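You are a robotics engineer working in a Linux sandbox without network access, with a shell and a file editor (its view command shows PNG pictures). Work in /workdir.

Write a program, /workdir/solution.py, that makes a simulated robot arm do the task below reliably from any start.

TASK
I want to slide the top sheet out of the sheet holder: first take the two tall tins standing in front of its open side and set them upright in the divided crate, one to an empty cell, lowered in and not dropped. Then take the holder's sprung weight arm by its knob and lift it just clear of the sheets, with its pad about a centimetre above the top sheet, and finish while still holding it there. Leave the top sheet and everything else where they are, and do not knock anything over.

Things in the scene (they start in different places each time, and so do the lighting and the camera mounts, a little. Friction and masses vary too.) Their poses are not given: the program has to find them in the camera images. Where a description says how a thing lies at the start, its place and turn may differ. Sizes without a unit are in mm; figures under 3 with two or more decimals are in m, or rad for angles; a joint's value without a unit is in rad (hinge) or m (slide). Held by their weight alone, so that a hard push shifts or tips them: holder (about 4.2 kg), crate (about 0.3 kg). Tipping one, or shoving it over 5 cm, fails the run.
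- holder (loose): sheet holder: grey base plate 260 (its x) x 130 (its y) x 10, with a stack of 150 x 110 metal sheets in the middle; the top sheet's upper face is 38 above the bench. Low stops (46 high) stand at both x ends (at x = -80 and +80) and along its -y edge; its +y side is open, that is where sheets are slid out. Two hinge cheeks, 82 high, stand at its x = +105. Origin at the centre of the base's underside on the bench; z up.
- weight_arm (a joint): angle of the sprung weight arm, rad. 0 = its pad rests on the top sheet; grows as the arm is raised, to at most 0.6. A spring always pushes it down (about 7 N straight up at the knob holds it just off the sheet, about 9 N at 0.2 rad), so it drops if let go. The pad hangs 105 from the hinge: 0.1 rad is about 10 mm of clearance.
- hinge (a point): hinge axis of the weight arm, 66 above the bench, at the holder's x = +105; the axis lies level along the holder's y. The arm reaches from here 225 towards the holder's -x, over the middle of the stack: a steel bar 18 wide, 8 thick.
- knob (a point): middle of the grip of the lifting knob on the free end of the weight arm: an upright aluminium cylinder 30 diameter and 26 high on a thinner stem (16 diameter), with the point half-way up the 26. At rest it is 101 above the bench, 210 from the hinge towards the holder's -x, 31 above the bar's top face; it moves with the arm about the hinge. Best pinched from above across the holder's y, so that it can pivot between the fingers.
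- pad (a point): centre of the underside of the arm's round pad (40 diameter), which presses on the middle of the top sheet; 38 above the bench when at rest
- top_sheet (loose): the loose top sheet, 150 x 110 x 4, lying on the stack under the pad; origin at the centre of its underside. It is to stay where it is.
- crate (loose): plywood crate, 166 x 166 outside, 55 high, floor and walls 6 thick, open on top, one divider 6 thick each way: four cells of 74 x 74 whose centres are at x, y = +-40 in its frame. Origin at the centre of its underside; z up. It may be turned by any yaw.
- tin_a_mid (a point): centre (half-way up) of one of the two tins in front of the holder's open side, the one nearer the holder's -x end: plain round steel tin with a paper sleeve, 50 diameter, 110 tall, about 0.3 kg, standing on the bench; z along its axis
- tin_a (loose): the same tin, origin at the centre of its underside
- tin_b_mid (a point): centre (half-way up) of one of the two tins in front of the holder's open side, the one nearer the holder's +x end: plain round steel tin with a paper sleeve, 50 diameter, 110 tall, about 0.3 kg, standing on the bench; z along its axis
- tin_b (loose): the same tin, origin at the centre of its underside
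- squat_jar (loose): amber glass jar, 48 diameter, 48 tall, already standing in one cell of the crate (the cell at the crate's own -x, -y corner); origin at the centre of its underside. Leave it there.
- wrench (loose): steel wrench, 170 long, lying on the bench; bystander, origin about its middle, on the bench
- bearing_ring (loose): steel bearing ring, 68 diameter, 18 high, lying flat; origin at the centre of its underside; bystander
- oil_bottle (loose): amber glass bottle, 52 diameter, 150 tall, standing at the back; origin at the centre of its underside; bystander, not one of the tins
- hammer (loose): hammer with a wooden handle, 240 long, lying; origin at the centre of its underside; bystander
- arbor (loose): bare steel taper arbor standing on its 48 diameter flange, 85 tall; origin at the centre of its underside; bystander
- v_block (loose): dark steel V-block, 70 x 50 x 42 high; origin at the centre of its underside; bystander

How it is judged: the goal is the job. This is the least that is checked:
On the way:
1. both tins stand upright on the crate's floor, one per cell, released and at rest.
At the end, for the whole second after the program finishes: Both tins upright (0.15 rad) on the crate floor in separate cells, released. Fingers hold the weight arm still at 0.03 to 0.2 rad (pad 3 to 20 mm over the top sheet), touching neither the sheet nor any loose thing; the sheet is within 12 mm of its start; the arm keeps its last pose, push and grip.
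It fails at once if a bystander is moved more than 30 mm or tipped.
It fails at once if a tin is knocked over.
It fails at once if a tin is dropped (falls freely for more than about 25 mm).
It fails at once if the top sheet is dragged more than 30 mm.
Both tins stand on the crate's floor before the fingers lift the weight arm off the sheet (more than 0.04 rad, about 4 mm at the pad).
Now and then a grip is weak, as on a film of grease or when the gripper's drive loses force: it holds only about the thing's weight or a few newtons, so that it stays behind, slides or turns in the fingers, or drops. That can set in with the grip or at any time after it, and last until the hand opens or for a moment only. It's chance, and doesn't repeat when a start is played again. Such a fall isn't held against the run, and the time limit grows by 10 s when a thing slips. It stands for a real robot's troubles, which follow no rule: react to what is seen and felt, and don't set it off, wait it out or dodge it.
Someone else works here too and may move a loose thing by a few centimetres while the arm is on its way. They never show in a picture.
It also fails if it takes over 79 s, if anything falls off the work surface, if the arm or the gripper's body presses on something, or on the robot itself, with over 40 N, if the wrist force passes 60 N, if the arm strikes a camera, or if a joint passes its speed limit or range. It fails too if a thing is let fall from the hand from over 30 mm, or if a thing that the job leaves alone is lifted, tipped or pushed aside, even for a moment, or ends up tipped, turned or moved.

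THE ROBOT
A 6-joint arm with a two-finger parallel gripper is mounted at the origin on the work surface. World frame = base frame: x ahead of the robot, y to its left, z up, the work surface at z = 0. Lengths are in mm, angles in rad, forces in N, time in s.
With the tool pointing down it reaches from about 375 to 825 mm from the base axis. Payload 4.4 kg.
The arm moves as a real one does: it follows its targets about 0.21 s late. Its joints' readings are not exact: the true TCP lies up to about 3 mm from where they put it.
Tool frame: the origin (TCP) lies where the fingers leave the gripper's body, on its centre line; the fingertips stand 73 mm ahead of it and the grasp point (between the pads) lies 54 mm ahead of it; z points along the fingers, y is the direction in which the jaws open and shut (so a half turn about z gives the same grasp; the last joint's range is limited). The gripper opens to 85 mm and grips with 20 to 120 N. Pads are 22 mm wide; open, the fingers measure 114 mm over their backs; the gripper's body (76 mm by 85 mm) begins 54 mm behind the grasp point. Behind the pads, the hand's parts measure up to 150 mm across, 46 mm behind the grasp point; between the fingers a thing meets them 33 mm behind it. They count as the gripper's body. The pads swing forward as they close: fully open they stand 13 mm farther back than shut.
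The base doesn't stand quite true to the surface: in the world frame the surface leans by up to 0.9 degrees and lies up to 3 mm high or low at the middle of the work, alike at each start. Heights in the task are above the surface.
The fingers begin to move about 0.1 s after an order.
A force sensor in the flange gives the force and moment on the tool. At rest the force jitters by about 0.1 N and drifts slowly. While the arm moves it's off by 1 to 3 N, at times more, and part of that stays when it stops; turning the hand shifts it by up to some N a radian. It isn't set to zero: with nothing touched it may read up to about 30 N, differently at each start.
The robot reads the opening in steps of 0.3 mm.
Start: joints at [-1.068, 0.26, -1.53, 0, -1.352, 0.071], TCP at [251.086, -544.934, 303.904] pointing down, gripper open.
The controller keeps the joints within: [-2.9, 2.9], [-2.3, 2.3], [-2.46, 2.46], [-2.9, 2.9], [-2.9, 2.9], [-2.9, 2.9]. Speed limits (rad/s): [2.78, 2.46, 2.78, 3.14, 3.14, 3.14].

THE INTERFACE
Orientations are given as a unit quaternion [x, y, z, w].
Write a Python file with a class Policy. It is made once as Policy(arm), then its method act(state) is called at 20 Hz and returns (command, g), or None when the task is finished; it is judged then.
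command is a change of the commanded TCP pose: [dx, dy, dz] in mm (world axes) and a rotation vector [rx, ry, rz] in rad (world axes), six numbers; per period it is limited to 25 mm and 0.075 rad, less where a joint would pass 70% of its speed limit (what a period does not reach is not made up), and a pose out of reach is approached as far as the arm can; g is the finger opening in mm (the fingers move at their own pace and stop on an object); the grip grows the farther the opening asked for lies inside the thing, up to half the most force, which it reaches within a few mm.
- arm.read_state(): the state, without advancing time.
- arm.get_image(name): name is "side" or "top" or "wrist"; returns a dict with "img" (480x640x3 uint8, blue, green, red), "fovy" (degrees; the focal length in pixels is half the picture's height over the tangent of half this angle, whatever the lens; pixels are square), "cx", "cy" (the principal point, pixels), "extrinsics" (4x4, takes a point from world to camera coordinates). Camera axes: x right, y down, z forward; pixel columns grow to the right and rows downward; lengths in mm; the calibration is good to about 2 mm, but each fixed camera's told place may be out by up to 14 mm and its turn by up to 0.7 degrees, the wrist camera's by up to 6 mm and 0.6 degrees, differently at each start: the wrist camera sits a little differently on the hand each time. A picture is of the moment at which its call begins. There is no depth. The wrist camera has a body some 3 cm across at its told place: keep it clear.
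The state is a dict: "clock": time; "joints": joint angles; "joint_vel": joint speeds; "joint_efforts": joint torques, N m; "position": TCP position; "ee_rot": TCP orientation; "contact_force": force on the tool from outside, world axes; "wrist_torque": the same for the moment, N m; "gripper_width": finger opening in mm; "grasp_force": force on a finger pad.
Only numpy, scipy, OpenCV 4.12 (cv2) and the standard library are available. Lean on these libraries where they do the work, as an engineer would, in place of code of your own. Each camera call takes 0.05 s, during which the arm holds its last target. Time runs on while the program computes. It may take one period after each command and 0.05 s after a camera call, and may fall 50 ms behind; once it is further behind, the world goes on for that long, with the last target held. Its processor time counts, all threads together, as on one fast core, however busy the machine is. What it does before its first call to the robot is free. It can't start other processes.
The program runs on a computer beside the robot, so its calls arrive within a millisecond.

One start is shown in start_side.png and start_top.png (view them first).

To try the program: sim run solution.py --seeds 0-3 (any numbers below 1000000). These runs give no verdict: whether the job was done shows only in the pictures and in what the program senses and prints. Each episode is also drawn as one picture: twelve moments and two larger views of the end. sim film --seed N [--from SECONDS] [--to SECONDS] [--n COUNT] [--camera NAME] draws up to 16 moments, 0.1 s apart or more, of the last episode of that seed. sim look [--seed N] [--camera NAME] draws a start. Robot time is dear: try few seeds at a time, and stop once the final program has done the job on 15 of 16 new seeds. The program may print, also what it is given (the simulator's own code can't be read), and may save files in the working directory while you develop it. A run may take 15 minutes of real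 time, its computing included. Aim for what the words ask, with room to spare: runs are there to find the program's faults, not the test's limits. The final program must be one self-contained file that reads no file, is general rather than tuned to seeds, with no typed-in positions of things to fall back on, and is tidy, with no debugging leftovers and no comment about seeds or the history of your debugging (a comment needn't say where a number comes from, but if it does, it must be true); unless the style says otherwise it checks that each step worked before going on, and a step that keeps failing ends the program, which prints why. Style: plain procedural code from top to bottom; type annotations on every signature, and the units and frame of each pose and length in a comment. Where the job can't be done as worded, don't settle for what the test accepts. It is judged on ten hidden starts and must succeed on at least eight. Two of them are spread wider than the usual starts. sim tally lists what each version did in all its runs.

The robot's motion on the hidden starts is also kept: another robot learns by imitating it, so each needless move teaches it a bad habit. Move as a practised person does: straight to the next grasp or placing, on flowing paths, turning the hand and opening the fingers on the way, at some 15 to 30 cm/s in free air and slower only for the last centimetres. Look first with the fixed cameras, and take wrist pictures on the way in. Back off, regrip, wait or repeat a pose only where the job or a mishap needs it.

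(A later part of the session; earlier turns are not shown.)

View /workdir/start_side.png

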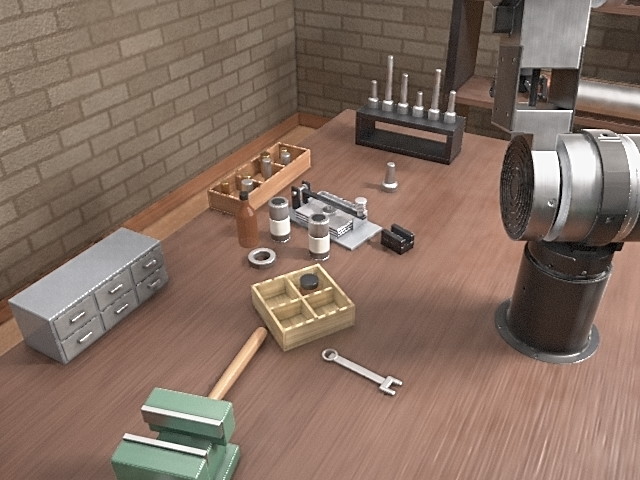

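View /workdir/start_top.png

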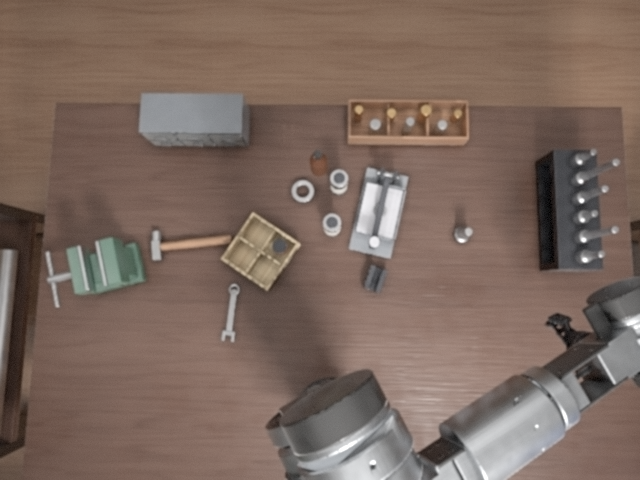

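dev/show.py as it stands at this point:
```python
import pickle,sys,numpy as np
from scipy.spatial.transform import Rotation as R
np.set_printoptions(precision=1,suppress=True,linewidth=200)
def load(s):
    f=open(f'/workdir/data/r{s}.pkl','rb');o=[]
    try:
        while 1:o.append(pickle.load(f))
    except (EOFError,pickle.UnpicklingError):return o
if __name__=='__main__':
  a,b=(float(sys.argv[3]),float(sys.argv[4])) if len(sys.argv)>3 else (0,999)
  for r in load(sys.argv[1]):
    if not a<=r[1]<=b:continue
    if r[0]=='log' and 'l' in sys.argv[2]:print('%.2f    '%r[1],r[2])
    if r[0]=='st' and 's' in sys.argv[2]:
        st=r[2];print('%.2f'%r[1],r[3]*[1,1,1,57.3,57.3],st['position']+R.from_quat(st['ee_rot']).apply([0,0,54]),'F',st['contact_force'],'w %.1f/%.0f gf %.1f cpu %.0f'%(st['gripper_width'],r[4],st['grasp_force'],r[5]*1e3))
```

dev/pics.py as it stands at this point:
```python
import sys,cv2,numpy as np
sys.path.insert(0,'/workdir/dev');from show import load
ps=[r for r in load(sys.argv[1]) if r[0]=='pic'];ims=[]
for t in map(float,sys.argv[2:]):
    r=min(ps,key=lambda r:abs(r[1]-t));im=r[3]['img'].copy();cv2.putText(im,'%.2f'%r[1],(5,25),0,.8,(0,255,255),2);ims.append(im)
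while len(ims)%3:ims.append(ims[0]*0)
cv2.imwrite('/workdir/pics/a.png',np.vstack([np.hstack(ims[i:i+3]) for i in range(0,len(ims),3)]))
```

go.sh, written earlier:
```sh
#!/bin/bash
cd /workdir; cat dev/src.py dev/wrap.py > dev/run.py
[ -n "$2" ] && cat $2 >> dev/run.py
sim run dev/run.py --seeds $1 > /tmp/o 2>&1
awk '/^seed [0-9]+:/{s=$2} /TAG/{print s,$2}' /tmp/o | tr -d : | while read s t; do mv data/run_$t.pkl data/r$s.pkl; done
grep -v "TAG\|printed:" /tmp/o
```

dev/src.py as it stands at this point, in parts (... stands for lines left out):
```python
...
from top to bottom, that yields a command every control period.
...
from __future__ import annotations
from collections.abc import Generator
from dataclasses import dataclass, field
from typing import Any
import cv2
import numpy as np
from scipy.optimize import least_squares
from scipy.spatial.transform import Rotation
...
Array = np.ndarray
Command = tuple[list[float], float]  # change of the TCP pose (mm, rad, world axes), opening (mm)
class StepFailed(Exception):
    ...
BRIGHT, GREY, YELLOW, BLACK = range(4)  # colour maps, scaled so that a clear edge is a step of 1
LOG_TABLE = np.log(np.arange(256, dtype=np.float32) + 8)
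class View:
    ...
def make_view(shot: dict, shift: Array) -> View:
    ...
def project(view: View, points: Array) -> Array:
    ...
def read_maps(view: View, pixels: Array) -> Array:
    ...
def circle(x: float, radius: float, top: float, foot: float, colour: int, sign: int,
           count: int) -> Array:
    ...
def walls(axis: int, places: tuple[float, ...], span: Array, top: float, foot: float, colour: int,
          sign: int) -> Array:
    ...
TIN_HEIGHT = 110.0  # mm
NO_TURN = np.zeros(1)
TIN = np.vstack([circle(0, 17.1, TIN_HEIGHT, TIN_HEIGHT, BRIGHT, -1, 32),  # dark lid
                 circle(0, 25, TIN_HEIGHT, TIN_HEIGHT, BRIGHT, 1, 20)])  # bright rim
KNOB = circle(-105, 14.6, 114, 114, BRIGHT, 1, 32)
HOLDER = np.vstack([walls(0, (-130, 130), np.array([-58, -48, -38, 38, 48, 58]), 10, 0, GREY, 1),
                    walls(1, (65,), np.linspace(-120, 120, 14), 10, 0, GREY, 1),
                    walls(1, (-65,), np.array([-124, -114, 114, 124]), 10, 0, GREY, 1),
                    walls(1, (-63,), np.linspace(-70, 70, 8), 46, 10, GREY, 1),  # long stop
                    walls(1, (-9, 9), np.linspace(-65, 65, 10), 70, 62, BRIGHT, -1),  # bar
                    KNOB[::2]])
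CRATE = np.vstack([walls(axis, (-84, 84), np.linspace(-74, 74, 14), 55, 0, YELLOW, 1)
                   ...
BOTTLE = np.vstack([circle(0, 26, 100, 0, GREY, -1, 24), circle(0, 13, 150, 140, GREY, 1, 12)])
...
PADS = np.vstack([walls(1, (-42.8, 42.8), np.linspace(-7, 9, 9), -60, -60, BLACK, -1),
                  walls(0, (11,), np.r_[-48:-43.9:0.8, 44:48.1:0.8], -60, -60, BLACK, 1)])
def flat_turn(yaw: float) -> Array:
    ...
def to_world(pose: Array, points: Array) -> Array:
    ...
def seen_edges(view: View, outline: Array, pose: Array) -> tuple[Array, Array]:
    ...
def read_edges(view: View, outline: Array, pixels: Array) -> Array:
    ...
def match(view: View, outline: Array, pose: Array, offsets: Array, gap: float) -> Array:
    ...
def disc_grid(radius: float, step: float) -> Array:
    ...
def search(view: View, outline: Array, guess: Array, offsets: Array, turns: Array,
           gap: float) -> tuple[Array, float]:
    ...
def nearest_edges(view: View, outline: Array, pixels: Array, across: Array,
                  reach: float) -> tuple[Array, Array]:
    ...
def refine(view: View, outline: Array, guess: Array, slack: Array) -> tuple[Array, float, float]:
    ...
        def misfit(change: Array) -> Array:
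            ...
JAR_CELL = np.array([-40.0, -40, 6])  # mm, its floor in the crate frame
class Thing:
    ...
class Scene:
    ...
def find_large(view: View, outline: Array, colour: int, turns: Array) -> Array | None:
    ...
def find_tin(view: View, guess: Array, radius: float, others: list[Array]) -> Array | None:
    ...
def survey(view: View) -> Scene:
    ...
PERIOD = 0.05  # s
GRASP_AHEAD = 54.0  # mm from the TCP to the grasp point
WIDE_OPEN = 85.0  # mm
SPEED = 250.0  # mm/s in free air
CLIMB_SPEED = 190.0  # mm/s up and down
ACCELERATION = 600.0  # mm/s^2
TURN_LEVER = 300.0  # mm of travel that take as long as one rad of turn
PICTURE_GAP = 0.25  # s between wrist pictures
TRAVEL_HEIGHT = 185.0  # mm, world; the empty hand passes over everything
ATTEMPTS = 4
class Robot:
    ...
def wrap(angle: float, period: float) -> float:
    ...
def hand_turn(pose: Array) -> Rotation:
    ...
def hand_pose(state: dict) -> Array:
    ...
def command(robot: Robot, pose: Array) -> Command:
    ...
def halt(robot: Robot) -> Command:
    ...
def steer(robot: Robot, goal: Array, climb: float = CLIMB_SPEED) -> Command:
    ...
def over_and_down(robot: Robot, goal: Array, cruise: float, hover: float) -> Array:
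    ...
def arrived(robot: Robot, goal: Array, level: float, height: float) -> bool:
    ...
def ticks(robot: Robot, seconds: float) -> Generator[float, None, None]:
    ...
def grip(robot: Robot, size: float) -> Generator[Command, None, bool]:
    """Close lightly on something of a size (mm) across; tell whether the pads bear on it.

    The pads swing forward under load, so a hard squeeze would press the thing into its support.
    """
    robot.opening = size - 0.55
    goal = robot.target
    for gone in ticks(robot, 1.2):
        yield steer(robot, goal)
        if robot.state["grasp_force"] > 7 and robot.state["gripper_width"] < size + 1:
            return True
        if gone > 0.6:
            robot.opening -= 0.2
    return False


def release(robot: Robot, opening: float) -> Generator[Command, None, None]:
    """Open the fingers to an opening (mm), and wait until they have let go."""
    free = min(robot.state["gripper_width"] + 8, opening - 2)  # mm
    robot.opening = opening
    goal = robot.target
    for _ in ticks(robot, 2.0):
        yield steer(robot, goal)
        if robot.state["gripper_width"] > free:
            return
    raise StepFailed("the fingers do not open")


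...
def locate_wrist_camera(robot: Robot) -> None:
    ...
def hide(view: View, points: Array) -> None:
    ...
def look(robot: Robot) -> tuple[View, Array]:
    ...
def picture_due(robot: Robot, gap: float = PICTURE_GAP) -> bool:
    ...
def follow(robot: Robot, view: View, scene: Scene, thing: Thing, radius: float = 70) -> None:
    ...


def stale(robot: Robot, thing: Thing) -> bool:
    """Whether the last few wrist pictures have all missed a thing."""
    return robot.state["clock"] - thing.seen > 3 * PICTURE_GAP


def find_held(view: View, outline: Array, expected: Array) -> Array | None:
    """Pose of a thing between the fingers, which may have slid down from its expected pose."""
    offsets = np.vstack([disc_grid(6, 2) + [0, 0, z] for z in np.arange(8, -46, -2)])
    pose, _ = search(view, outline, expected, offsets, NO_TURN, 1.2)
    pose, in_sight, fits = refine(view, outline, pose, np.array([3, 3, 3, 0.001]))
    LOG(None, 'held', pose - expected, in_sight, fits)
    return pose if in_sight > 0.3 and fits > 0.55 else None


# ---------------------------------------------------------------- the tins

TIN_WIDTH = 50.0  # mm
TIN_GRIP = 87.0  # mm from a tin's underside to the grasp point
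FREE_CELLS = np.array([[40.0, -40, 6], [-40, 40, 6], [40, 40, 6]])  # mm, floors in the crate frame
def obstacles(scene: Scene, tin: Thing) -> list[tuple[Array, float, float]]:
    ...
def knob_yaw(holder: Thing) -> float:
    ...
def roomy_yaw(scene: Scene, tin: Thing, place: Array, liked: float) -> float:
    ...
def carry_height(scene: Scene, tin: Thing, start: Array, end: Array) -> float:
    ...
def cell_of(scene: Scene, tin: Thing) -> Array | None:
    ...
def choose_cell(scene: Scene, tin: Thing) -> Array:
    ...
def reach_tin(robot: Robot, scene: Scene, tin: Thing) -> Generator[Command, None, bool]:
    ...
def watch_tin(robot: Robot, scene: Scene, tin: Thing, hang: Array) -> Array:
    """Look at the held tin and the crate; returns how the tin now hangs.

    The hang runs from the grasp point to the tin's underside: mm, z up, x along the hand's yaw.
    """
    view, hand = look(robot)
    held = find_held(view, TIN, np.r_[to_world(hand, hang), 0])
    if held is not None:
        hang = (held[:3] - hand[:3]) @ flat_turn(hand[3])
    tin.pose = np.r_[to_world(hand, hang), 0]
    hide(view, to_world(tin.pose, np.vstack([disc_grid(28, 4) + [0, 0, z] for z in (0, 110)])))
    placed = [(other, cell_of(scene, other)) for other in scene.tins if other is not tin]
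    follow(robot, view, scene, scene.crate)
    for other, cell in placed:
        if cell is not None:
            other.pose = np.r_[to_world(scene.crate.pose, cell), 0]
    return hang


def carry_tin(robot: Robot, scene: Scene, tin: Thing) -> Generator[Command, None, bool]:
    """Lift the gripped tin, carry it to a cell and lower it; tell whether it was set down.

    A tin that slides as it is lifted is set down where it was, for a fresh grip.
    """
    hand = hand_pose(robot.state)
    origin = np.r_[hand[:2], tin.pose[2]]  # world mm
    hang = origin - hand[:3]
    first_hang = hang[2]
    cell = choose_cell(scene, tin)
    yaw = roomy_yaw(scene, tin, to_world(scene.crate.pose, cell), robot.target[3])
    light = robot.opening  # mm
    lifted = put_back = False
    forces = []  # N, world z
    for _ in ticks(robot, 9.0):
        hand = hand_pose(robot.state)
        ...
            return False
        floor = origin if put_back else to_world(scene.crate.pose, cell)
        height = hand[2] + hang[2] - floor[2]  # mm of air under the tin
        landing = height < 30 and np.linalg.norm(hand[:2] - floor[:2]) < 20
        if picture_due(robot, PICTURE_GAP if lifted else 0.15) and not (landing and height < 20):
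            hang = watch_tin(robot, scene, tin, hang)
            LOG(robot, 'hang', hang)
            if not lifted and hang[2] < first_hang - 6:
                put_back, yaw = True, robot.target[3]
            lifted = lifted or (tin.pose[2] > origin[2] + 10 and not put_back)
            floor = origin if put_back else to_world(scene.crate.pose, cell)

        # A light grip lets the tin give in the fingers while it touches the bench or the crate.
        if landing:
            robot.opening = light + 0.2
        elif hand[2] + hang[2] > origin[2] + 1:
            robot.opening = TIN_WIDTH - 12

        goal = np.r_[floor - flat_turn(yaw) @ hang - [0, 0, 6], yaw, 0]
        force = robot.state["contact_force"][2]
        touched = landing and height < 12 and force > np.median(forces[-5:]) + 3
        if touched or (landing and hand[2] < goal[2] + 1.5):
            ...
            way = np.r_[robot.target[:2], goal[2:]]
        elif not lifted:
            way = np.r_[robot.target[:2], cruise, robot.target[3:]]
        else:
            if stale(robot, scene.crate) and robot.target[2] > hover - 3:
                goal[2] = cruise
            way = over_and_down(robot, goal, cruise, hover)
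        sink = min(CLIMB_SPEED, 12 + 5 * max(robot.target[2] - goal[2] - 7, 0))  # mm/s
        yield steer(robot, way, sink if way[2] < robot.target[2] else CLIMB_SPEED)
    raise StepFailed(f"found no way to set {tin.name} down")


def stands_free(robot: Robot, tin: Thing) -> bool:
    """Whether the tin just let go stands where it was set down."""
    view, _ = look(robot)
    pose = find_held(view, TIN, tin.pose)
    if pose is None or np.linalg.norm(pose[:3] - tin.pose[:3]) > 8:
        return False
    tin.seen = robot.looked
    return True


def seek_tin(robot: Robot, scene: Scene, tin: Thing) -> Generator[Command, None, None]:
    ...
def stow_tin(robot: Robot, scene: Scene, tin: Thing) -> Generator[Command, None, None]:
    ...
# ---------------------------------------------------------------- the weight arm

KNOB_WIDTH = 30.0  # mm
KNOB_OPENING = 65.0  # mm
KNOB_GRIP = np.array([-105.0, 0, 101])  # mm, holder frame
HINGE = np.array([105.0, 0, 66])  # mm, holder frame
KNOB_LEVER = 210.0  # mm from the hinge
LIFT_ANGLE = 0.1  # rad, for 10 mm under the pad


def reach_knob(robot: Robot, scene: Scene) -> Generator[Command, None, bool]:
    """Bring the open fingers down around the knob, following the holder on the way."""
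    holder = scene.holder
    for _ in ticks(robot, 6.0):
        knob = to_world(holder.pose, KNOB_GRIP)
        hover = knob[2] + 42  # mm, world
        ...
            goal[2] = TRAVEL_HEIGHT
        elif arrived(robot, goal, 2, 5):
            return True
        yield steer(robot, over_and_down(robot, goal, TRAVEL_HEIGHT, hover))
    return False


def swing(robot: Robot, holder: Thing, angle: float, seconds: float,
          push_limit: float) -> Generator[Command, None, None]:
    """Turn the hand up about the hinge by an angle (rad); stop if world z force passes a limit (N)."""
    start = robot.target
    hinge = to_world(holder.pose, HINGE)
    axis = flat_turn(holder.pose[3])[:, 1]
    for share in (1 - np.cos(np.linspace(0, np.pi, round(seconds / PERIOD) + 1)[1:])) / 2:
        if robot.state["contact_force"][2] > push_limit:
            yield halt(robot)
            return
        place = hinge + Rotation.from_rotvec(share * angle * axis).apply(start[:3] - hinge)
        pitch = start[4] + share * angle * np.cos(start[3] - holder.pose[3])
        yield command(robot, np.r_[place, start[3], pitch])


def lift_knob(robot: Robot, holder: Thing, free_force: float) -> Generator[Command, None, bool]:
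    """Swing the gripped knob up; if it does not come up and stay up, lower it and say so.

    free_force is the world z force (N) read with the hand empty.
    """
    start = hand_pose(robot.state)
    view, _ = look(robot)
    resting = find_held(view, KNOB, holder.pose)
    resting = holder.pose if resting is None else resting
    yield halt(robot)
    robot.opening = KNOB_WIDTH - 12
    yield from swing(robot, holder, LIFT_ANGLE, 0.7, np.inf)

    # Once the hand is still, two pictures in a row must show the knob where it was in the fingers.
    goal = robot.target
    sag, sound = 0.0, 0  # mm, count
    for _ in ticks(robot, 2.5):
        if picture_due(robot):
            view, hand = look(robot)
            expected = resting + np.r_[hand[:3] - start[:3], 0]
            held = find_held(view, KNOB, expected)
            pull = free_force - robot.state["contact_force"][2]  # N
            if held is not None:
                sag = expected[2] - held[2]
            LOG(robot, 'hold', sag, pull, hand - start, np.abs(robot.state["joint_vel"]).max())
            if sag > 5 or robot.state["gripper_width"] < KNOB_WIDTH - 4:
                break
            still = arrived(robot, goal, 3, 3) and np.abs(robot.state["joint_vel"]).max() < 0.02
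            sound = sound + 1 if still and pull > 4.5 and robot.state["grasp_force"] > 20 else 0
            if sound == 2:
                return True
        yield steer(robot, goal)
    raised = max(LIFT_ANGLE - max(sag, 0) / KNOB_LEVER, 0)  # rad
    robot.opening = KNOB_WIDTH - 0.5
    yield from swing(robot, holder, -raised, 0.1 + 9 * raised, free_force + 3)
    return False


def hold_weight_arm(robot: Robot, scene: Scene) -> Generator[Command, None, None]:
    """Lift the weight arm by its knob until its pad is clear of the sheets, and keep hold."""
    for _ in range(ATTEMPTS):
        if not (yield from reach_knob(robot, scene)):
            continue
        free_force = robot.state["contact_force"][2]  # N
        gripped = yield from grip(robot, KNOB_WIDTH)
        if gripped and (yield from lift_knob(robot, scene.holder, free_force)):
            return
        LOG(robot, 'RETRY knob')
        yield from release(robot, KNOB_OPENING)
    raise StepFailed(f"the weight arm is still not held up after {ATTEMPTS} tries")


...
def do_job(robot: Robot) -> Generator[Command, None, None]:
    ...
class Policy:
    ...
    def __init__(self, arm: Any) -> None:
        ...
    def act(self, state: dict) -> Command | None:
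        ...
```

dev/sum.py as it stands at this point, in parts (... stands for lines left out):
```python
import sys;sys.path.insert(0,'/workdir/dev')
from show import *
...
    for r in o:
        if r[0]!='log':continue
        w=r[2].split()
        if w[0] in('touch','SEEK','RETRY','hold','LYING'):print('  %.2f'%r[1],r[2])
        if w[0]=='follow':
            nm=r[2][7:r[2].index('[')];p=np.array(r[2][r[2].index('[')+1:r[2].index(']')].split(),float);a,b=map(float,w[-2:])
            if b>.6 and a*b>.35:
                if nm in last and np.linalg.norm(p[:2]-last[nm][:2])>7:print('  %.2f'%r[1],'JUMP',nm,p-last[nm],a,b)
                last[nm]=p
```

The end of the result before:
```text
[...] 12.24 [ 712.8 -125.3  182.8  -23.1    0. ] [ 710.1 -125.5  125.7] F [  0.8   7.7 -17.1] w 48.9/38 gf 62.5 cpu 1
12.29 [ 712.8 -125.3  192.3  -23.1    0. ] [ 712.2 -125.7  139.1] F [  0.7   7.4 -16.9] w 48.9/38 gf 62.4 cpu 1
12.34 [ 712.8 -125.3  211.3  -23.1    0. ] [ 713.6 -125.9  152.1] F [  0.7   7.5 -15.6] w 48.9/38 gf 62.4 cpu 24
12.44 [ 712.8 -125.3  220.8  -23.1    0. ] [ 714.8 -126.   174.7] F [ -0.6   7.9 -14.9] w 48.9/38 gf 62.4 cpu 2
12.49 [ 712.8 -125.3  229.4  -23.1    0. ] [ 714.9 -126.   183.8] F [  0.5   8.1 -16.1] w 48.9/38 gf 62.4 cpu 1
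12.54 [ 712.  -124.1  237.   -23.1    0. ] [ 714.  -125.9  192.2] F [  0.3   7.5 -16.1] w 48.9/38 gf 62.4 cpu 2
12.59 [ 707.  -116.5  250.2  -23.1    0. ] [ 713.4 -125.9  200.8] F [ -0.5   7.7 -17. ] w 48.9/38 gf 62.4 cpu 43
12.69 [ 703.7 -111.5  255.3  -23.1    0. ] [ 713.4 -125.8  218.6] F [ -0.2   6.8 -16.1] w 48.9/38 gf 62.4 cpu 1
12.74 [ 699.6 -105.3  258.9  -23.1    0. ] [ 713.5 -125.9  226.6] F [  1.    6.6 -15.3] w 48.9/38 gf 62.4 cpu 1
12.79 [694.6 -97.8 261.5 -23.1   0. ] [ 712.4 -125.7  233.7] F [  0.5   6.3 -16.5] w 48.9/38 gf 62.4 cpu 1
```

```bash
cd /workdir; python3 - <<'E'
s=open('dev/src.py').read()
def rep(a,b):
    global s
    assert s.count(a)==1,(s.count(a),a)
    s=s.replace(a,b)
rep('''    goal = robot.target
    for gone in ticks(robot, 1.2):
        yield steer(robot, goal)
''','''    goal = robot.target.copy()
    for gone in ticks(robot, 1.2):
        if robot.state["gripper_width"] > size + 10 and gone > 0.15:
            goal[2] = hand_pose(robot.state)[2]  # so that the arm does not creep on downwards
        yield steer(robot, goal)
''')
rep("(-84, 84)","(-83.7, 83.7)")
rep('''def find_held(view: View, outline: Array, expected: Array) -> Array | None:
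    """Pose of a thing between the fingers, which may have slid down from its expected pose."""
    offsets = np.vstack([disc_grid(6, 2) + [0, 0, z] for z in np.arange(8, -46, -2)])
    pose, _ = search(view, outline, expected, offsets, NO_TURN, 1.2)
    pose, in_sight, fits = refine(view, outline, pose, np.array([3, 3, 3, 0.001]))
''','''def find_held(view: View, outline: Array, expected: Array, play: float) -> Array | None:
    """Pose of a thing in the fingers: as expected to within play (mm) sideways, or slid down."""
    offsets = np.vstack([disc_grid(2 * play, 2) + [0, 0, z] for z in np.arange(8, -46, -1.5)])
    pose, _ = search(view, outline, expected, offsets, NO_TURN, 1.2)
    pose, in_sight, fits = refine(view, outline, pose, np.array([play, play, 3, 0.0001]))
''')
rep("np.r_[to_world(hand, hang), 0])\n    if held","np.r_[to_world(hand, hang), 0], 3)\n    if held")
rep("find_held(view, TIN, tin.pose)","find_held(view, TIN, tin.pose, 3)")
rep("    first_hang = hang[2]\n","    start = hand[2]  # mm, world\n")
rep("hang[2] < first_hang - 6","hang[2] < origin[2] - start - 6")
rep("elif hand[2] + hang[2] > origin[2] + 1:","elif hand[2] > start + 1:")
rep('''        sink = min(CLIMB_SPEED, 12 + 5 * max(robot.target[2] - goal[2] - 7, 0))  # mm/s
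        yield steer(robot, way, sink if way[2] < robot.target[2] else CLIMB_SPEED)
''','''        if way[2] > robot.target[2]:
            climb = min(CLIMB_SPEED, 60 + 10 * max(hand[2] - start, 0))  # mm/s
        else:
            climb = min(130, 11 + 4 * max(robot.target[2] - goal[2] - 12, 0))
        yield steer(robot, way, climb)
''')
a=s.index("def swing(");b=s.index("def hold_weight_arm")
s=s[:a]+'''def swing(robot: Robot, holder: Thing, angle: float,
          free_force: float) -> Generator[Command, None, None]:
    """Move the gripped knob about the hinge by an angle (rad, up is positive), letting it pivot.

    free_force is the world z force (N) read with the hand empty.
    """
    start = robot.target
    hinge = to_world(holder.pose, HINGE)
    axis = flat_turn(holder.pose[3])[:, 1]
    count = 2 + round(abs(angle) / SWING_SPEED / PERIOD)
    for share in (1 - np.cos(np.linspace(0, np.pi, count)[1:])) / 2:
        push = robot.state["contact_force"][2] - free_force  # N
        if angle < 0 and push > 3:
            yield halt(robot)
            return
        if angle > 0 and (push < 2 or share > 0.4):
            robot.opening = KNOB_WIDTH - 1.6  # squeeze as the load comes on
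        place = hinge + Rotation.from_rotvec(share * angle * axis).apply(start[:3] - hinge)
        yield command(robot, np.r_[place, start[3:]])


def lift_knob(robot: Robot, holder: Thing, free_force: float) -> Generator[Command, None, bool]:
    """Swing the gripped knob up; if it does not come up and stay up, lower it and say so.

    free_force is the world z force (N) read with the hand empty.
    """
    view, start = look(robot)
    resting = find_held(view, KNOB, holder.pose, 0.05)
    resting = holder.pose if resting is None else resting
    yield halt(robot)
    yield from swing(robot, holder, LIFT_ANGLE, free_force)

    # Once the hand is still, two pictures in a row must show the knob where it was in the fingers.
    goal = robot.target
    lean = flat_turn(holder.pose[3]) @ [13 * LIFT_ANGLE, 0, 0]  # mm, of the knob's top as it pivots
    sag, sound = 0.0, 0  # mm, count
    for _ in ticks(robot, 2.5):
        if picture_due(robot):
            view, hand = look(robot)
            expected = resting + np.r_[hand[:3] - start[:3] + lean, 0]
            held = find_held(view, KNOB, expected, 0.05)
            pull = free_force - robot.state["contact_force"][2]  # N
            if held is not None:
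                sag = expected[2] - held[2]
            LOG(robot, 'hold', sag, pull, hand - start, np.abs(robot.state["joint_vel"]).max(), held is None)
            if sag > 5 or robot.state["gripper_width"] < KNOB_WIDTH - 4:
                break
            still = arrived(robot, goal, 3, 3) and np.abs(robot.state["joint_vel"]).max() < 0.02
            sound = sound + 1 if still and pull > 4.5 and robot.state["grasp_force"] > 15 else 0
            if sound == 2:
                return True
        yield steer(robot, goal)
    yield from swing(robot, holder, min(sag / KNOB_LEVER - LIFT_ANGLE, 0), free_force)
    return False


'''+s[b:]
rep("LIFT_ANGLE = 0.1  # rad, for 10 mm under the pad\n","LIFT_ANGLE = 0.1  # rad, for 10 mm under the pad\nSWING_SPEED = 0.085  # rad/s\n")
open('dev/src.py','w').write(s)
s=open('dev/sum.py').read()
s=s.replace("if nm in last and np","if nm in last and np.linalg.norm(p[:2]-last[nm][:2])<150 and np")
s+='''    S=[r for r in o if r[0]=='st'];F=np.array([r[2]['contact_force'] for r in S]);T=np.array([r[1] for r in S]);W=np.array([r[2]['gripper_width'] for r in S])
    k=np.where(W<31.5)[0]
    if len(k):
        d=F[k[0]:]-F[k[0]-2];print('  knob: max lateral %.1f down %.1f'%(np.hypot(d[:,0],d[:,1]).max(),d[:,2].max()),'end',d[-1],'gf %.0f'%S[-1][2]['grasp_force'])
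    print('  hang range',[ '%.1f'%f([float(r[2].replace(']',' ').replace('[',' ').split()[-1]) for r in o if r[0]=='log' and r[2].startswith('hang')]) for f in (min,max)],'held misses',sum(1 for r in o if r[0]=='log' and r[2].startswith('held') and float(r[2].split()[-1])<=.55))
'''
open('dev/sum.py','w').write(s)
E
dev/go.sh 4-9; python3 dev/sum.py 4 5 6 7 8 9
```

```text
seed 4: ran (22.25 s, 0.15 s of it while the program computed)
  peaks (forces smoothed over 0.04 s; joint_speed as a share of its limit): {'wrist_N': 27.97, 'joint_speed': 0.21}
    Done: both tins stand in the crate and the weight arm is held clear of the sheets.
seed 5: ran (22.45 s, 0.15 s of it while the program computed)
  peaks (forces smoothed over 0.04 s; joint_speed as a share of its limit): {'wrist_N': 30.58, 'joint_speed': 0.39}
    Done: both tins stand in the crate and the weight arm is held clear of the sheets.
seed 6: ran (21.34 s, 0.14 s of it while the program computed)
  peaks (forces smoothed over 0.04 s; joint_speed as a share of its limit): {'wrist_N': 26.01, 'joint_speed': 0.28}
    Done: both tins stand in the crate and the weight arm is held clear of the sheets.
seed 7: ran (23.45 s, 0.15 s of it while the program computed)
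  peaks (forces smoothed over 0.04 s; joint_speed as a share of its limit): {'wrist_N': 29.69, 'joint_speed': 0.22}
    Done: both tins stand in the crate and the weight arm is held clear of the sheets.
seed 8: stopped at 25.72 s: the program stopped with an error, or used up its computing time (25.72 s, 0.12 s of it while the program computed)
  peaks (forces smoothed over 0.04 s; joint_speed as a share of its limit): {'wrist_N': 30.06, 'joint_speed': 0.21}
    Traceback (most recent call last):
      File "/workdir/dev/run.py", line 896, in act
        r = _P.act(s, st)
      File "/workdir/dev/run.py", line 868, in act
        return next(self.job, None)
      File "/workdir/dev/run.py", line 852, in do_job
        yield from hold_weight_arm(robot, scene)
      File "/workdir/dev/run.py", line 835, in hold_weight_arm
        if gripped and (yield from lift_knob(robot, scene.holder, free_force)):
                        ^^^^^^^^^^^^^^^^^^^^^^^^^^^^^^^^^^^^^^^^^^^^^^^^^^^^^
      File "/workdir/dev/run.py", line 810, in lift_knob
        view, hand = look(robot)
                     ~~~~^^^^^^^
      File "/workdir/dev/run.py", line 465, in look
        view = make_view(robot.arm.get_image("wrist"), turn.apply(robot.camera_shift))
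                         ~~~~~~~~~~~~~~~~~~~^^^^^^^^^
      File "/workdir/dev/run.py", line 890, in get_image
        _put('pic', st['clock'], n, v, st); return v
        ~~~~^^^^^^^^^^^^^^^^^^^^^^^^^^^^^^
      File "/workdir/dev/run.py", line 879, in _put
        pickle.dump(rec, _F['f']); _F['f'].flush()
        ~~~~~~~~~~~^^^^^^^^^^^^^^
    OSError: [Errno 27] File too large
seed 9: ran (21.31 s, 0.11 s of it while the program computed)
  peaks (forces smoothed over 0.04 s; joint_speed as a share of its limit): {'wrist_N': 29.9, 'joint_speed': 0.21}
    Done: both tins stand in the crate and the weight arm is held clear of the sheets.
seed 4 drawn, picture: /workdir/pics/film_55_4.png
seed 5 drawn, picture: /workdir/pics/film_55_5.png
seed 6 drawn, picture: /workdir/pics/film_55_6.png
seed 7 drawn, picture: /workdir/pics/film_55_7.png
seed 8 drawn, picture: /workdir/pics/film_55_8.png
seed 9 drawn, picture: /workdir/pics/film_55_9.png
6 run
== seed 4 maxcpu 58
  7.55 touch 1.06 25.96 13.91
  15.05 touch 0.39 26.21 13.89
  20.40 hold -1.52 9.68 [-0.67  0.76 15.06 -0.    0.01] 0.05 False
  20.65 hold -1.48 10.03 [ 1.83  0.27 19.08 -0.    0.  ] 0.00 False
  20.90 hold -1.48 9.33 [ 2.26  0.5  19.6  -0.    0.  ] 0.01 False
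  knob: max lateral 11.2 down 5.7 end [-7.  -1.  -9.6] gf 33
  hang range ['-99.6', '-86.3'] held misses 5
== seed 5 maxcpu 62
  7.30 touch 2.80 34.31 16.04
  15.45 touch 1.23 10.21 13.11
  20.60 hold -1.16 9.22 [-0.28  0.11 14.46 -0.    0.01] 0.06 False
  20.85 hold -0.99 9.71 [ 1.97 -0.64 18.48  0.    0.01] 0.00 False
  21.10 hold -0.99 8.83 [ 2.59 -1.26 19.65 -0.    0.  ] 0.01 False
  knob: max lateral 11.5 down 11.2 end [-4.9  3.8 -9. ] gf 34
  hang range ['-93.2', '-85.6'] held misses 0
== seed 6 maxcpu 54
  7.89 touch 0.70 7.31 12.84
  14.49 touch 2.87 6.87 12.88
  19.49 hold -1.01 10.50 [ 1.11 -0.28 17.73 -0.    0.  ] 0.02 False
  19.74 hold -0.91 9.60 [ 2.49 -0.02 20.15 -0.    0.  ] 0.00 False
  19.99 hold -0.95 9.91 [ 2.52  0.03 20.19 -0.    0.  ] 0.00 False
  knob: max lateral 10.2 down 8.7 end [-3.9 -3.2 -9.5] gf 33
  hang range ['-88.1', '-87.1'] held misses 0
== seed 7 maxcpu 84
  7.65 touch -4.85 -0.32 12.36
  7.90 SEEK
  11.25 touch -8.28 -6.22 12.49
  11.50 RETRY
  15.90 touch 1.96 29.46 14.02
  21.35 hold -1.00 11.51 [-2.65  1.62 10.5  -0.    0.01] 0.03 False
  21.60 hold -0.91 9.00 [-1.41  1.63 15.01 -0.    0.01] 0.03 False
  21.85 hold -0.89 8.95 [ 0.77  1.34 17.93 -0.    0.01] 0.00 False
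  22.10 hold -0.87 8.96 [ 0.73  1.35 17.91 -0.    0.01] 0.00 False
  knob: max lateral 10.5 down 8.1 end [-7.1  0.4 -9. ] gf 33
  hang range ['-98.1', '-77.1'] held misses 3
== seed 8 maxcpu 59
  7.28 touch 2.73 29.69 14.35
  13.82 touch 0.72 10.46 13.33
  18.93 hold -0.94 12.70 [-2.56  0.64 11.07 -0.    0.01] 0.03 False
  19.18 hold -0.79 12.59 [-2.34  0.58 12.52 -0.    0.01] 0.00 False
  19.43 hold -0.83 12.79 [-2.35  0.63 12.6  -0.    0.01] 0.00 False
  19.68 hold -0.81 12.81 [-2.33  0.6  12.61 -0.    0.01] 0.00 False
  19.93 hold -0.81 12.58 [-2.36  0.61 12.61 -0.    0.01] 0.00 False
  20.18 hold -0.81 12.90 [-2.34  0.61 12.62 -0.    0.01] 0.00 False
  20.43 hold -0.80 12.76 [-2.34  0.6  12.62 -0.    0.01] 0.00 False
  20.68 hold -0.80 13.01 [-2.33  0.59 12.63 -0.    0.01] 0.00 False
  20.93 hold -0.82 12.79 [-2.34  0.61 12.61 -0.    0.01] 0.00 False
  21.18 hold -0.79 12.94 [-2.34  0.61 12.62 -0.    0.01] 0.00 False
  22.68 RETRY knob
  24.68 hold -1.09 12.39 [-3.51  0.8   9.66 -0.    0.01] 0.02 False
  24.93 hold -1.02 12.31 [-3.29  0.78 11.08 -0.    0.01] 0.01 False
  25.18 hold -0.98 12.63 [-3.26  0.75 11.18 -0.    0.01] 0.00 False
  25.43 hold -0.97 12.52 [-3.25  0.74 11.2  -0.    0.01] 0.00 False
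  knob: max lateral 12.6 down 11.3 end [  4.5   5.1 -12.4] gf 33
  hang range ['-87.9', '-86.0'] held misses 0
== seed 9 maxcpu 62
  7.21 touch 1.64 9.70 13.10
  14.16 touch 0.44 17.45 13.36
  19.46 hold -1.11 11.28 [-1.53  1.09 12.58 -0.    0.01] 0.06 False
  19.71 hold -1.02 9.58 [ 1.39  0.69 18.46 -0.    0.  ] 0.01 False
  19.96 hold -0.98 9.66 [ 1.49  0.7  18.67 -0.    0.  ] 0.00 False
  knob: max lateral 11.3 down 8.5 end [ -7.9  -1.  -10. ] gf 33
  hang range ['-88.5', '-86.7'] held misses 0
```

```bash
cd /workdir; python3 dev/show.py 7 l 3.5 12 | grep -v "holder\|tin b"; python3 dev/show.py 4 l 3.5 16 | grep  "hang\|held"; python3 dev/show.py 8 s 17.4 19.6 | cut -c1-120;python3 dev/show.py 5 s 6.4 7.5 | cut -c1-120; python3 dev/pics.py 7 4.3 5.5 6.5 7.9 9.3 10.5
```

View /workdir/pics/a.png

```text
3.50     held [ 1.31  0.35  2.59 -0.  ] 0.60 0.77
3.50     hang [  1.35   0.03 -85.87]
3.65     held [-0.08  0.03 -0.13 -0.  ] 0.60 0.77
3.65     hang [  1.28   0.08 -86.  ]
3.80     held [0.3  0.04 0.3  0.  ] 0.58 0.77
3.80     hang [  1.59   0.04 -85.7 ]
3.95     held [ 0.14 -0.08 -0.17  0.  ] 0.60 0.74
3.95     hang [  1.71  -0.07 -85.87]
4.20     held [-2.61 -0.41 -5.28  0.  ] 0.69 0.56
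4.20     hang [ -0.92   0.15 -91.15]
4.45     held [-0.    0.04  0.39 -0.  ] 0.69 0.61
4.45     hang [ -0.91   0.2  -90.76]
4.70     held [ 1.67  0.42  4.42 -0.  ] 0.58 0.80
4.70     follow crate [481.92 155.16  -0.31   0.85] 0.35 0.82
4.70     hang [  0.81   0.21 -86.34]
4.95     held [ 0.02 -0.04 -0.06 -0.  ] 0.58 0.73
4.95     follow crate [481.79 154.95   0.38   0.85] 0.45 0.92
4.95     hang [  0.82   0.17 -86.4 ]
5.20     held [-0.01 -0.04 -0.04  0.  ] 0.58 0.77
5.20     follow crate [480.73 155.64  -2.09   0.86] 0.66 0.94
5.20     hang [  0.81   0.13 -86.44]
5.45     held [-0.09 -0.07 -0.33  0.  ] 0.60 0.74
5.45     follow crate [480.9  154.52  -1.42   0.86] 0.64 0.94
5.45     hang [  0.7    0.09 -86.77]
5.70     held [ -5.04  -1.42 -10.84  -0.  ] 0.73 0.63
5.70     follow crate [480.99 154.76  -1.37   0.86] 0.68 1.00
5.70     hang [ -4.54  -0.08 -97.61]
5.95     held [-4.77  0.26 -9.92 -0.  ] 0.87 0.47
5.95     follow crate [481.03 154.86  -1.42   0.86] 0.65 1.00
5.95     hang [ -4.54  -0.08 -97.61]
6.20     held [ -5.12   0.15 -10.69   0.  ] 0.87 0.47
6.20     follow crate [481.16 154.95  -1.45   0.86] 0.60 1.00
6.20     hang [ -4.54  -0.08 -97.61]
7.65     touch -4.85 -0.32 12.36
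7.90     held [3.84 1.94 6.85 0.  ] 0.85 0.64
7.90     SEEK
8.15     follow tin a [428.17 152.37   4.8   -0.  ] 0.94 0.61
8.15     follow crate [481.14 155.08  -1.79   0.86] 0.75 0.80
8.70     follow tin a [427.8  152.21   4.91  -0.  ] 1.00 0.96
8.95     follow tin a [428.1  152.43   4.6   -0.  ] 0.71 0.95
9.20     follow tin a [428.76 152.09   5.85  -0.  ] 0.60 0.97
11.00     held [-4.54 -1.02 -8.11 -0.  ] 0.75 0.54
11.00     hang [  0.    0.  -89.8]
11.15     held [-4.59 -1.1  -8.28 -0.  ] 0.75 0.59
11.15     hang [ -4.72   0.08 -98.09]
11.25     touch -8.28 -6.22 12.49
11.50     held [ 0.95  1.37  7.74 -0.  ] 0.88 0.74
11.50     RETRY
3.50     held [ 1.19 -0.02  3.46  0.  ] 0.58 0.73
3.50     hang [  1.18  -0.18 -86.56]
3.65     held [ 0.09  0.    0.13 -0.  ] 0.56 0.76
3.65     hang [  1.27  -0.19 -86.43]
3.80     held [ 0.11 -0.01 -0.07  0.  ] 0.58 0.73
3.80     hang [  1.38  -0.22 -86.5 ]
3.95     held [ 0.29 -0.04  0.19  0.  ] 0.56 0.76
3.95     hang [  1.66  -0.3  -86.31]
4.20     held [-0.3  -0.01 -0.37  0.  ] 0.54 0.75
4.20     hang [  1.36  -0.27 -86.68]
4.45     held [-0.24  0.07 -0.12  0.  ] 0.54 0.75
4.45     hang [  1.13  -0.17 -86.8 ]
4.70     held [-0.51 -0.03 -0.27 -0.  ] 0.54 0.75
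4.70     hang [  0.62  -0.12 -87.07]
4.95     held [ -5.08  -0.03 -13.19  -0.  ] 0.77 0.35
4.95     hang [  0.62  -0.12 -87.07]
5.20     held [ -6.39  -0.47 -14.78   0.  ] 0.77 0.47
5.20     hang [  0.62  -0.12 -87.07]
5.45     held [ 0.01 -0.02  0.02  0.  ] 0.54 0.75
5.45     hang [  0.63  -0.14 -87.05]
5.70     held [-0.11 -0.05 -0.16 -0.  ] 0.54 0.79
5.70     hang [  0.51  -0.18 -87.21]
5.95     held [0.51 0.06 0.57 0.  ] 0.54 0.71
5.95     hang [  1.03  -0.19 -86.64]
6.20     held [ 0.3  0.1  0.1 -0. ] 0.54 0.75
6.20     hang [  1.34  -0.13 -86.55]
6.45     held [-0.71 -0.24 -0.41 -0.  ] 0.54 0.75
6.45     hang [  0.6   -0.27 -86.96]
7.80     held [-0.63  0.43 -0.53  0.  ] 0.69 0.67
11.30     held [-0.39 -0.28  0.26 -0.  ] 0.62 0.88
11.30     hang [ -0.42  -0.22 -89.07]
11.45     held [-0.1   0.03 -0.15  0.  ] 0.62 0.88
11.45     hang [ -0.51  -0.17 -89.22]
11.60     held [ 0.32 -0.02  0.38  0.  ] 0.62 0.88
11.60     hang [ -0.2   -0.24 -88.83]
11.75     held [ 0.12 -0.07 -0.28  0.  ] 0.62 0.88
11.75     hang [ -0.09  -0.32 -89.11]
11.90     held [-0.23 -0.05 -0.41  0.  ] 0.58 0.93
11.90     hang [ -0.32  -0.34 -89.52]
12.15     held [0.28 0.22 0.8  0.  ] 0.60 0.81
12.15     hang [ -0.02  -0.15 -88.72]
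12.40     held [ -5.32  -0.18 -11.35  -0.  ] 0.75 0.51
12.40     hang [ -0.02  -0.15 -88.72]
12.65     held [ -5.16  -0.21 -10.89  -0.  ] 0.75 0.56
12.65     hang [ -5.17   0.07 -99.61]
12.90     held [ 0.31 -0.48 -0.54  0.  ] 0.75 0.38
12.90     hang [ -5.17   0.07 -99.61]
13.15     held [-0.27 -0.14 -0.67 -0.  ] 0.75 0.51
13.15     hang [ -5.17   0.07 -99.61]
13.40     held [ 4.48  0.24 10.46 -0.  ] 0.58 0.90
13.40     hang [ -0.68  -0.08 -89.15]
13.65     held [ 0.01 -0.06 -0.06  0.  ] 0.58 0.90
13.65     hang [ -0.68  -0.14 -89.2 ]
13.90     held [0.03 0.03 0.01 0.  ] 0.58 0.90
13.90     hang [ -0.64  -0.12 -89.19]
15.30     held [-0.65  0.45 -0.17 -0.  ] 0.71 0.84
17.43 [ 507.2 -160.6   98.7   29.1    0. ] [ 508.  -161.1   99.1] F [5.4 1.7 6.5] w 44.5/29 gf 0.0 cpu 1
17.48 [ 507.2 -160.6   98.9   29.1    0. ] [ 507.8 -161.1   99. ] F [5.2 1.5 6.1] w 36.9/29 gf 0.0 cpu 1
17.52 [ 507.2 -160.6   99.1   29.1    0. ] [ 507.6 -161.    98.9] F [-1.1 12.5 13.4] w 30.3/29 gf 5.6 cpu 2
17.57 [ 507.2 -160.6   98.9   29.1    0. ] [ 507.7 -161.1   98.9] F [ 3.4  3.4 12.6] w 29.8/29 gf 10.1 cpu 18
17.68 [ 507.2 -160.6   99.    29.1    0. ] [ 507.7 -161.1   98.9] F [ 3.5  3.5 12.8] w 29.8/29 gf 10.2 cpu 1
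17.73 [ 507.2 -160.5   99.3   29.1    0. ] [ 507.8 -161.    98.9] F [ 3.8  3.1 12.8] w 29.8/29 gf 10.2 cpu 0
17.77 [ 507.3 -160.5   99.7   29.1    0. ] [ 507.7 -161.    98.9] F [ 3.5  3.3 12.9] w 29.8/29 gf 10.2 cpu 1
17.82 [ 507.4 -160.4  100.2   29.1    0. ] [ 507.7 -161.1   98.9] F [ 3.4  3.3 13. ] w 29.8/29 gf 10.2 cpu 0
17.88 [ 507.5 -160.4  100.9   29.1    0. ] [ 507.7 -161.1   98.9] F [ 3.5  3.3 12.8] w 29.8/29 gf 10.2 cpu 1
17.93 [ 507.6 -160.3  101.8   29.1    0. ] [ 507.7 -161.1   98.9] F [ 3.7  2.8 13. ] w 29.8/29 gf 10.2 cpu 1
17.98 [ 507.8 -160.2  102.7   29.1    0. ] [ 507.7 -161.1   99. ] F [ 3.4  3.1 12.8] w 29.8/29 gf 10.2 cpu 1
18.02 [ 508.  -160.1  103.8   29.1    0. ] [ 507.7 -161.    98.9] F [ 3.7  3.2 12.8] w 29.8/29 gf 10.2 cpu 1
18.07 [ 508.2 -160.   105.    29.1    0. ] [ 507.7 -161.1   98.9] F [ 3.7  3.2 12.5] w 29.8/29 gf 10.2 cpu 1
18.12 [ 508.4 -159.9  106.2   29.1    0. ] [ 507.7 -161.1   98.9] F [ 3.5  2.9 12.8] w 29.8/29 gf 10.2 cpu 0
18.18 [ 508.6 -159.7  107.4   29.1    0. ] [ 507.7 -161.1   98.9] F [ 5.   3.2 12.8] w 29.8/28 gf 10.2 cpu 1
18.23 [ 508.9 -159.6  108.7   29.1    0. ] [ 507.6 -161.    99. ] F [14.4  2.   8.2] w 29.8/28 gf 10.2 cpu 1
18.27 [ 509.1 -159.5  110.    29.1    0. ] [ 507.  -160.9   99. ] F [15.   4.   5.2] w 29.8/28 gf 10.0 cpu 1
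18.32 [ 509.4 -159.3  111.3   29.1    0. ] [ 506.2 -160.7   99.2] F [12.8  2.2 -3.1] w 29.2/28 gf 33.0 cpu 1
18.38 [ 509.7 -159.2  112.6   29.1    0. ] [ 505.4 -160.5   99.6] F [12.6  2.3 -2.3] w 29.2/28 gf 33.2 cpu 1
18.43 [ 509.9 -159.   113.8   29.1    0. ] [ 504.9 -160.4  100.2] F [13.1  1.6 -2.7] w 29.2/28 gf 33.2 cpu 1
18.48 [ 510.2 -158.9  114.9   29.1    0. ] [ 504.4 -160.3  100.9] F [13.   1.3 -3.2] w 29.2/28 gf 33.2 cpu 1
18.52 [ 510.4 -158.8  116.    29.1    0. ] [ 504.1 -160.2  101.8] F [11.8  2.5 -3.4] w 29.2/28 gf 33.2 cpu 1
18.57 [ 510.6 -158.6  116.9   29.1    0. ] [ 504.1 -160.2  103. ] F [11.9  4.4 -4.1] w 29.2/28 gf 33.2 cpu 0
18.62 [ 510.8 -158.5  117.8   29.1    0. ] [ 504.3 -160.3  104.4] F [10.5  4.8 -4.5] w 28.9/28 gf 33.2 cpu 1
18.68 [ 511.  -158.4  118.5   29.1    0. ] [ 504.5 -160.3  105.6] F [ 9.7  4.9 -5.4] w 28.9/28 gf 33.2 cpu 1
18.73 [ 511.1 -158.4  119.    29.1    0. ] [ 504.7 -160.3  106.7] F [ 9.2  5.3 -5.2] w 28.9/28 gf 33.2 cpu 1
18.77 [ 511.2 -158.3  119.4   29.1    0. ] [ 504.8 -160.3  107.7] F [ 7.9  5.1 -5.1] w 28.9/28 gf 33.2 cpu 1
18.82 [ 511.3 -158.3  119.6   29.1    0. ] [ 505.  -160.4  108.6] F [ 8.8  6.1 -5.6] w 28.9/28 gf 33.2 cpu 1
18.88 [ 511.3 -158.3  119.7   29.1    0. ] [ 505.1 -160.4  109.4] F [ 8.6  6.5 -5.7] w 28.9/28 gf 33.1 cpu 1
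18.93 [ 511.3 -158.3  119.7   29.1    0. ] [ 505.2 -160.4  110. ] F [ 8.3  6.5 -5.8] w 28.9/28 gf 33.2 cpu 17
19.02 [ 511.3 -158.3  119.7   29.1    0. ] [ 505.3 -160.5  111. ] F [ 8.5  5.8 -6. ] w 28.9/28 gf 33.1 cpu 1
19.07 [ 511.3 -158.3  119.7   29.1    0. ] [ 505.4 -160.5  111.2] F [ 8.1  6.4 -5.5] w 28.9/28 gf 33.1 cpu 1
19.12 [ 511.3 -158.3  119.7   29.1    0. ] [ 505.4 -160.5  111.4] F [ 8.1  6.  -5.6] w 28.9/28 gf 33.1 cpu 1
19.18 [ 511.3 -158.3  119.7   29.1    0. ] [ 505.4 -160.5  111.5] F [ 8.5  6.7 -5.7] w 28.9/28 gf 33.1 cpu 17
19.27 [ 511.3 -158.3  119.7   29.1    0. ] [ 505.4 -160.5  111.5] F [ 8.8  6.  -6. ] w 28.9/28 gf 33.1 cpu 1
19.32 [ 511.3 -158.3  119.7   29.1    0. ] [ 505.4 -160.5  111.5] F [ 8.9  6.1 -6. ] w 28.9/28 gf 33.1 cpu 1
19.38 [ 511.3 -158.3  119.7   29.1    0. ] [ 505.4 -160.5  111.5] F [ 9.2  6.3 -5.9] w 28.9/28 gf 33.1 cpu 1
19.43 [ 511.3 -158.3  119.7   29.1    0. ] [ 505.4 -160.4  111.5] F [ 8.6  6.3 -5.9] w 28.9/28 gf 33.1 cpu 19
19.52 [ 511.3 -158.3  119.7   29.1    0. ] [ 505.4 -160.5  111.6] F [ 9.   6.3 -5.7] w 28.9/28 gf 33.1 cpu 1
19.57 [ 511.3 -158.3  119.7   29.1    0. ] [ 505.4 -160.5  111.5] F [ 9.   6.5 -5.9] w 28.9/28 gf 33.1 cpu 2
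6.45 [467.1 142.  100.7 -21.9   0. ] [466.9 140.2 117.3] F [  0.9 -10.1  -6.8] w 48.9/50 gf 63.3 cpu 1
6.50 [467.1 142.   99.2 -21.9   0. ] [465.9 140.2 112.4] F [  1.5 -10.   -6.3] w 48.9/50 gf 63.3 cpu 1
6.55 [467.1 142.   98.1 -21.9   0. ] [465.8 140.4 108.8] F [  0.1 -10.2  -6.1] w 48.9/50 gf 63.3 cpu 1
6.60 [467.1 142.   97.2 -21.9   0. ] [466.2 140.7 106.1] F [ 0.8 -9.6 -6.5] w 49.7/50 gf 14.4 cpu 2
6.65 [467.1 142.   96.4 -21.9   0. ] [466.7 141.1 104. ] F [  1.6 -10.   -5.3] w 49.7/50 gf 13.4 cpu 2
6.70 [467.1 142.   95.9 -21.9   0. ] [467.1 141.3 102.5] F [ 0.9 -9.6 -4.8] w 49.7/50 gf 13.4 cpu 2
6.75 [467.1 142.   95.3 -21.9   0. ] [467.4 141.5 101.2] F [  1.1 -10.6  -5.3] w 49.7/50 gf 13.4 cpu 2
6.80 [467.1 142.   94.8 -21.9   0. ] [467.6 141.7 100.2] F [  0.5 -10.2  -5.5] w 49.7/50 gf 13.4 cpu 2
6.85 [467.1 142.   94.2 -21.9   0. ] [467.7 141.7  99.2] F [ 1.1 -9.5 -6.2] w 49.7/50 gf 13.4 cpu 1
6.90 [467.1 142.   93.7 -21.9   0. ] [467.7 141.8  98.4] F [ 0.3 -9.6 -6. ] w 49.7/50 gf 13.4 cpu 1
6.95 [467.1 142.   93.1 -21.9   0. ] [467.7 141.8  97.6] F [ 1.  -9.  -5.8] w 49.7/50 gf 13.4 cpu 1
7.00 [467.1 142.   92.6 -21.9   0. ] [467.7 141.8  96.9] F [ 0.7 -9.3 -5.8] w 49.7/50 gf 13.4 cpu 1
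7.05 [467.1 142.   92.  -21.9   0. ] [467.6 141.8  96.2] F [  0.4 -10.   -5.7] w 49.7/50 gf 13.4 cpu 1
7.10 [467.1 142.   91.5 -21.9   0. ] [467.6 141.8  95.5] F [  0.8 -10.   -5.6] w 49.7/50 gf 13.4 cpu 1
7.15 [467.1 142.   90.9 -21.9   0. ] [467.5 141.8  94.8] F [ 0.3 -9.9 -5.5] w 49.7/50 gf 13.4 cpu 1
7.20 [467.1 142.   90.4 -21.9   0. ] [467.5 141.7  94.1] F [ 0.2 -9.7 -5.2] w 49.7/50 gf 13.4 cpu 1
7.25 [467.1 142.   89.8 -21.9   0. ] [467.4 141.7  93.4] F [  0.5 -10.4  -4.9] w 49.7/50 gf 13.4 cpu 2
7.30 [467.1 142.   93.1 -21.9   0. ] [467.6 141.8  93.1] F [-3.5 -7.6 28.8] w 49.7/50 gf 16.0 cpu 1
7.35 [467.1 142.   93.1 -21.9   0. ] [467.6 141.8  92.8] F [-3.9 -9.7 27.4] w 49.7/85 gf 16.0 cpu 1
7.40 [467.1 142.   93.1 -21.9   0. ] [467.6 141.9  92.7] F [ -4.5 -10.1  31.2] w 49.7/85 gf 16.4 cpu 1
7.45 [467.1 142.   93.1 -21.9   0. ] [467.6 141.9  92.7] F [-3.8 -9.7 26. ] w 49.7/85 gf 16.0 cpu 1
7.50 [467.1 142.   93.1 -21.9   0. ] [467.5 141.8  92.5] F [ 1.5 -9.3 -0.4] w 55.7/85 gf 0.0 cpu 1
```

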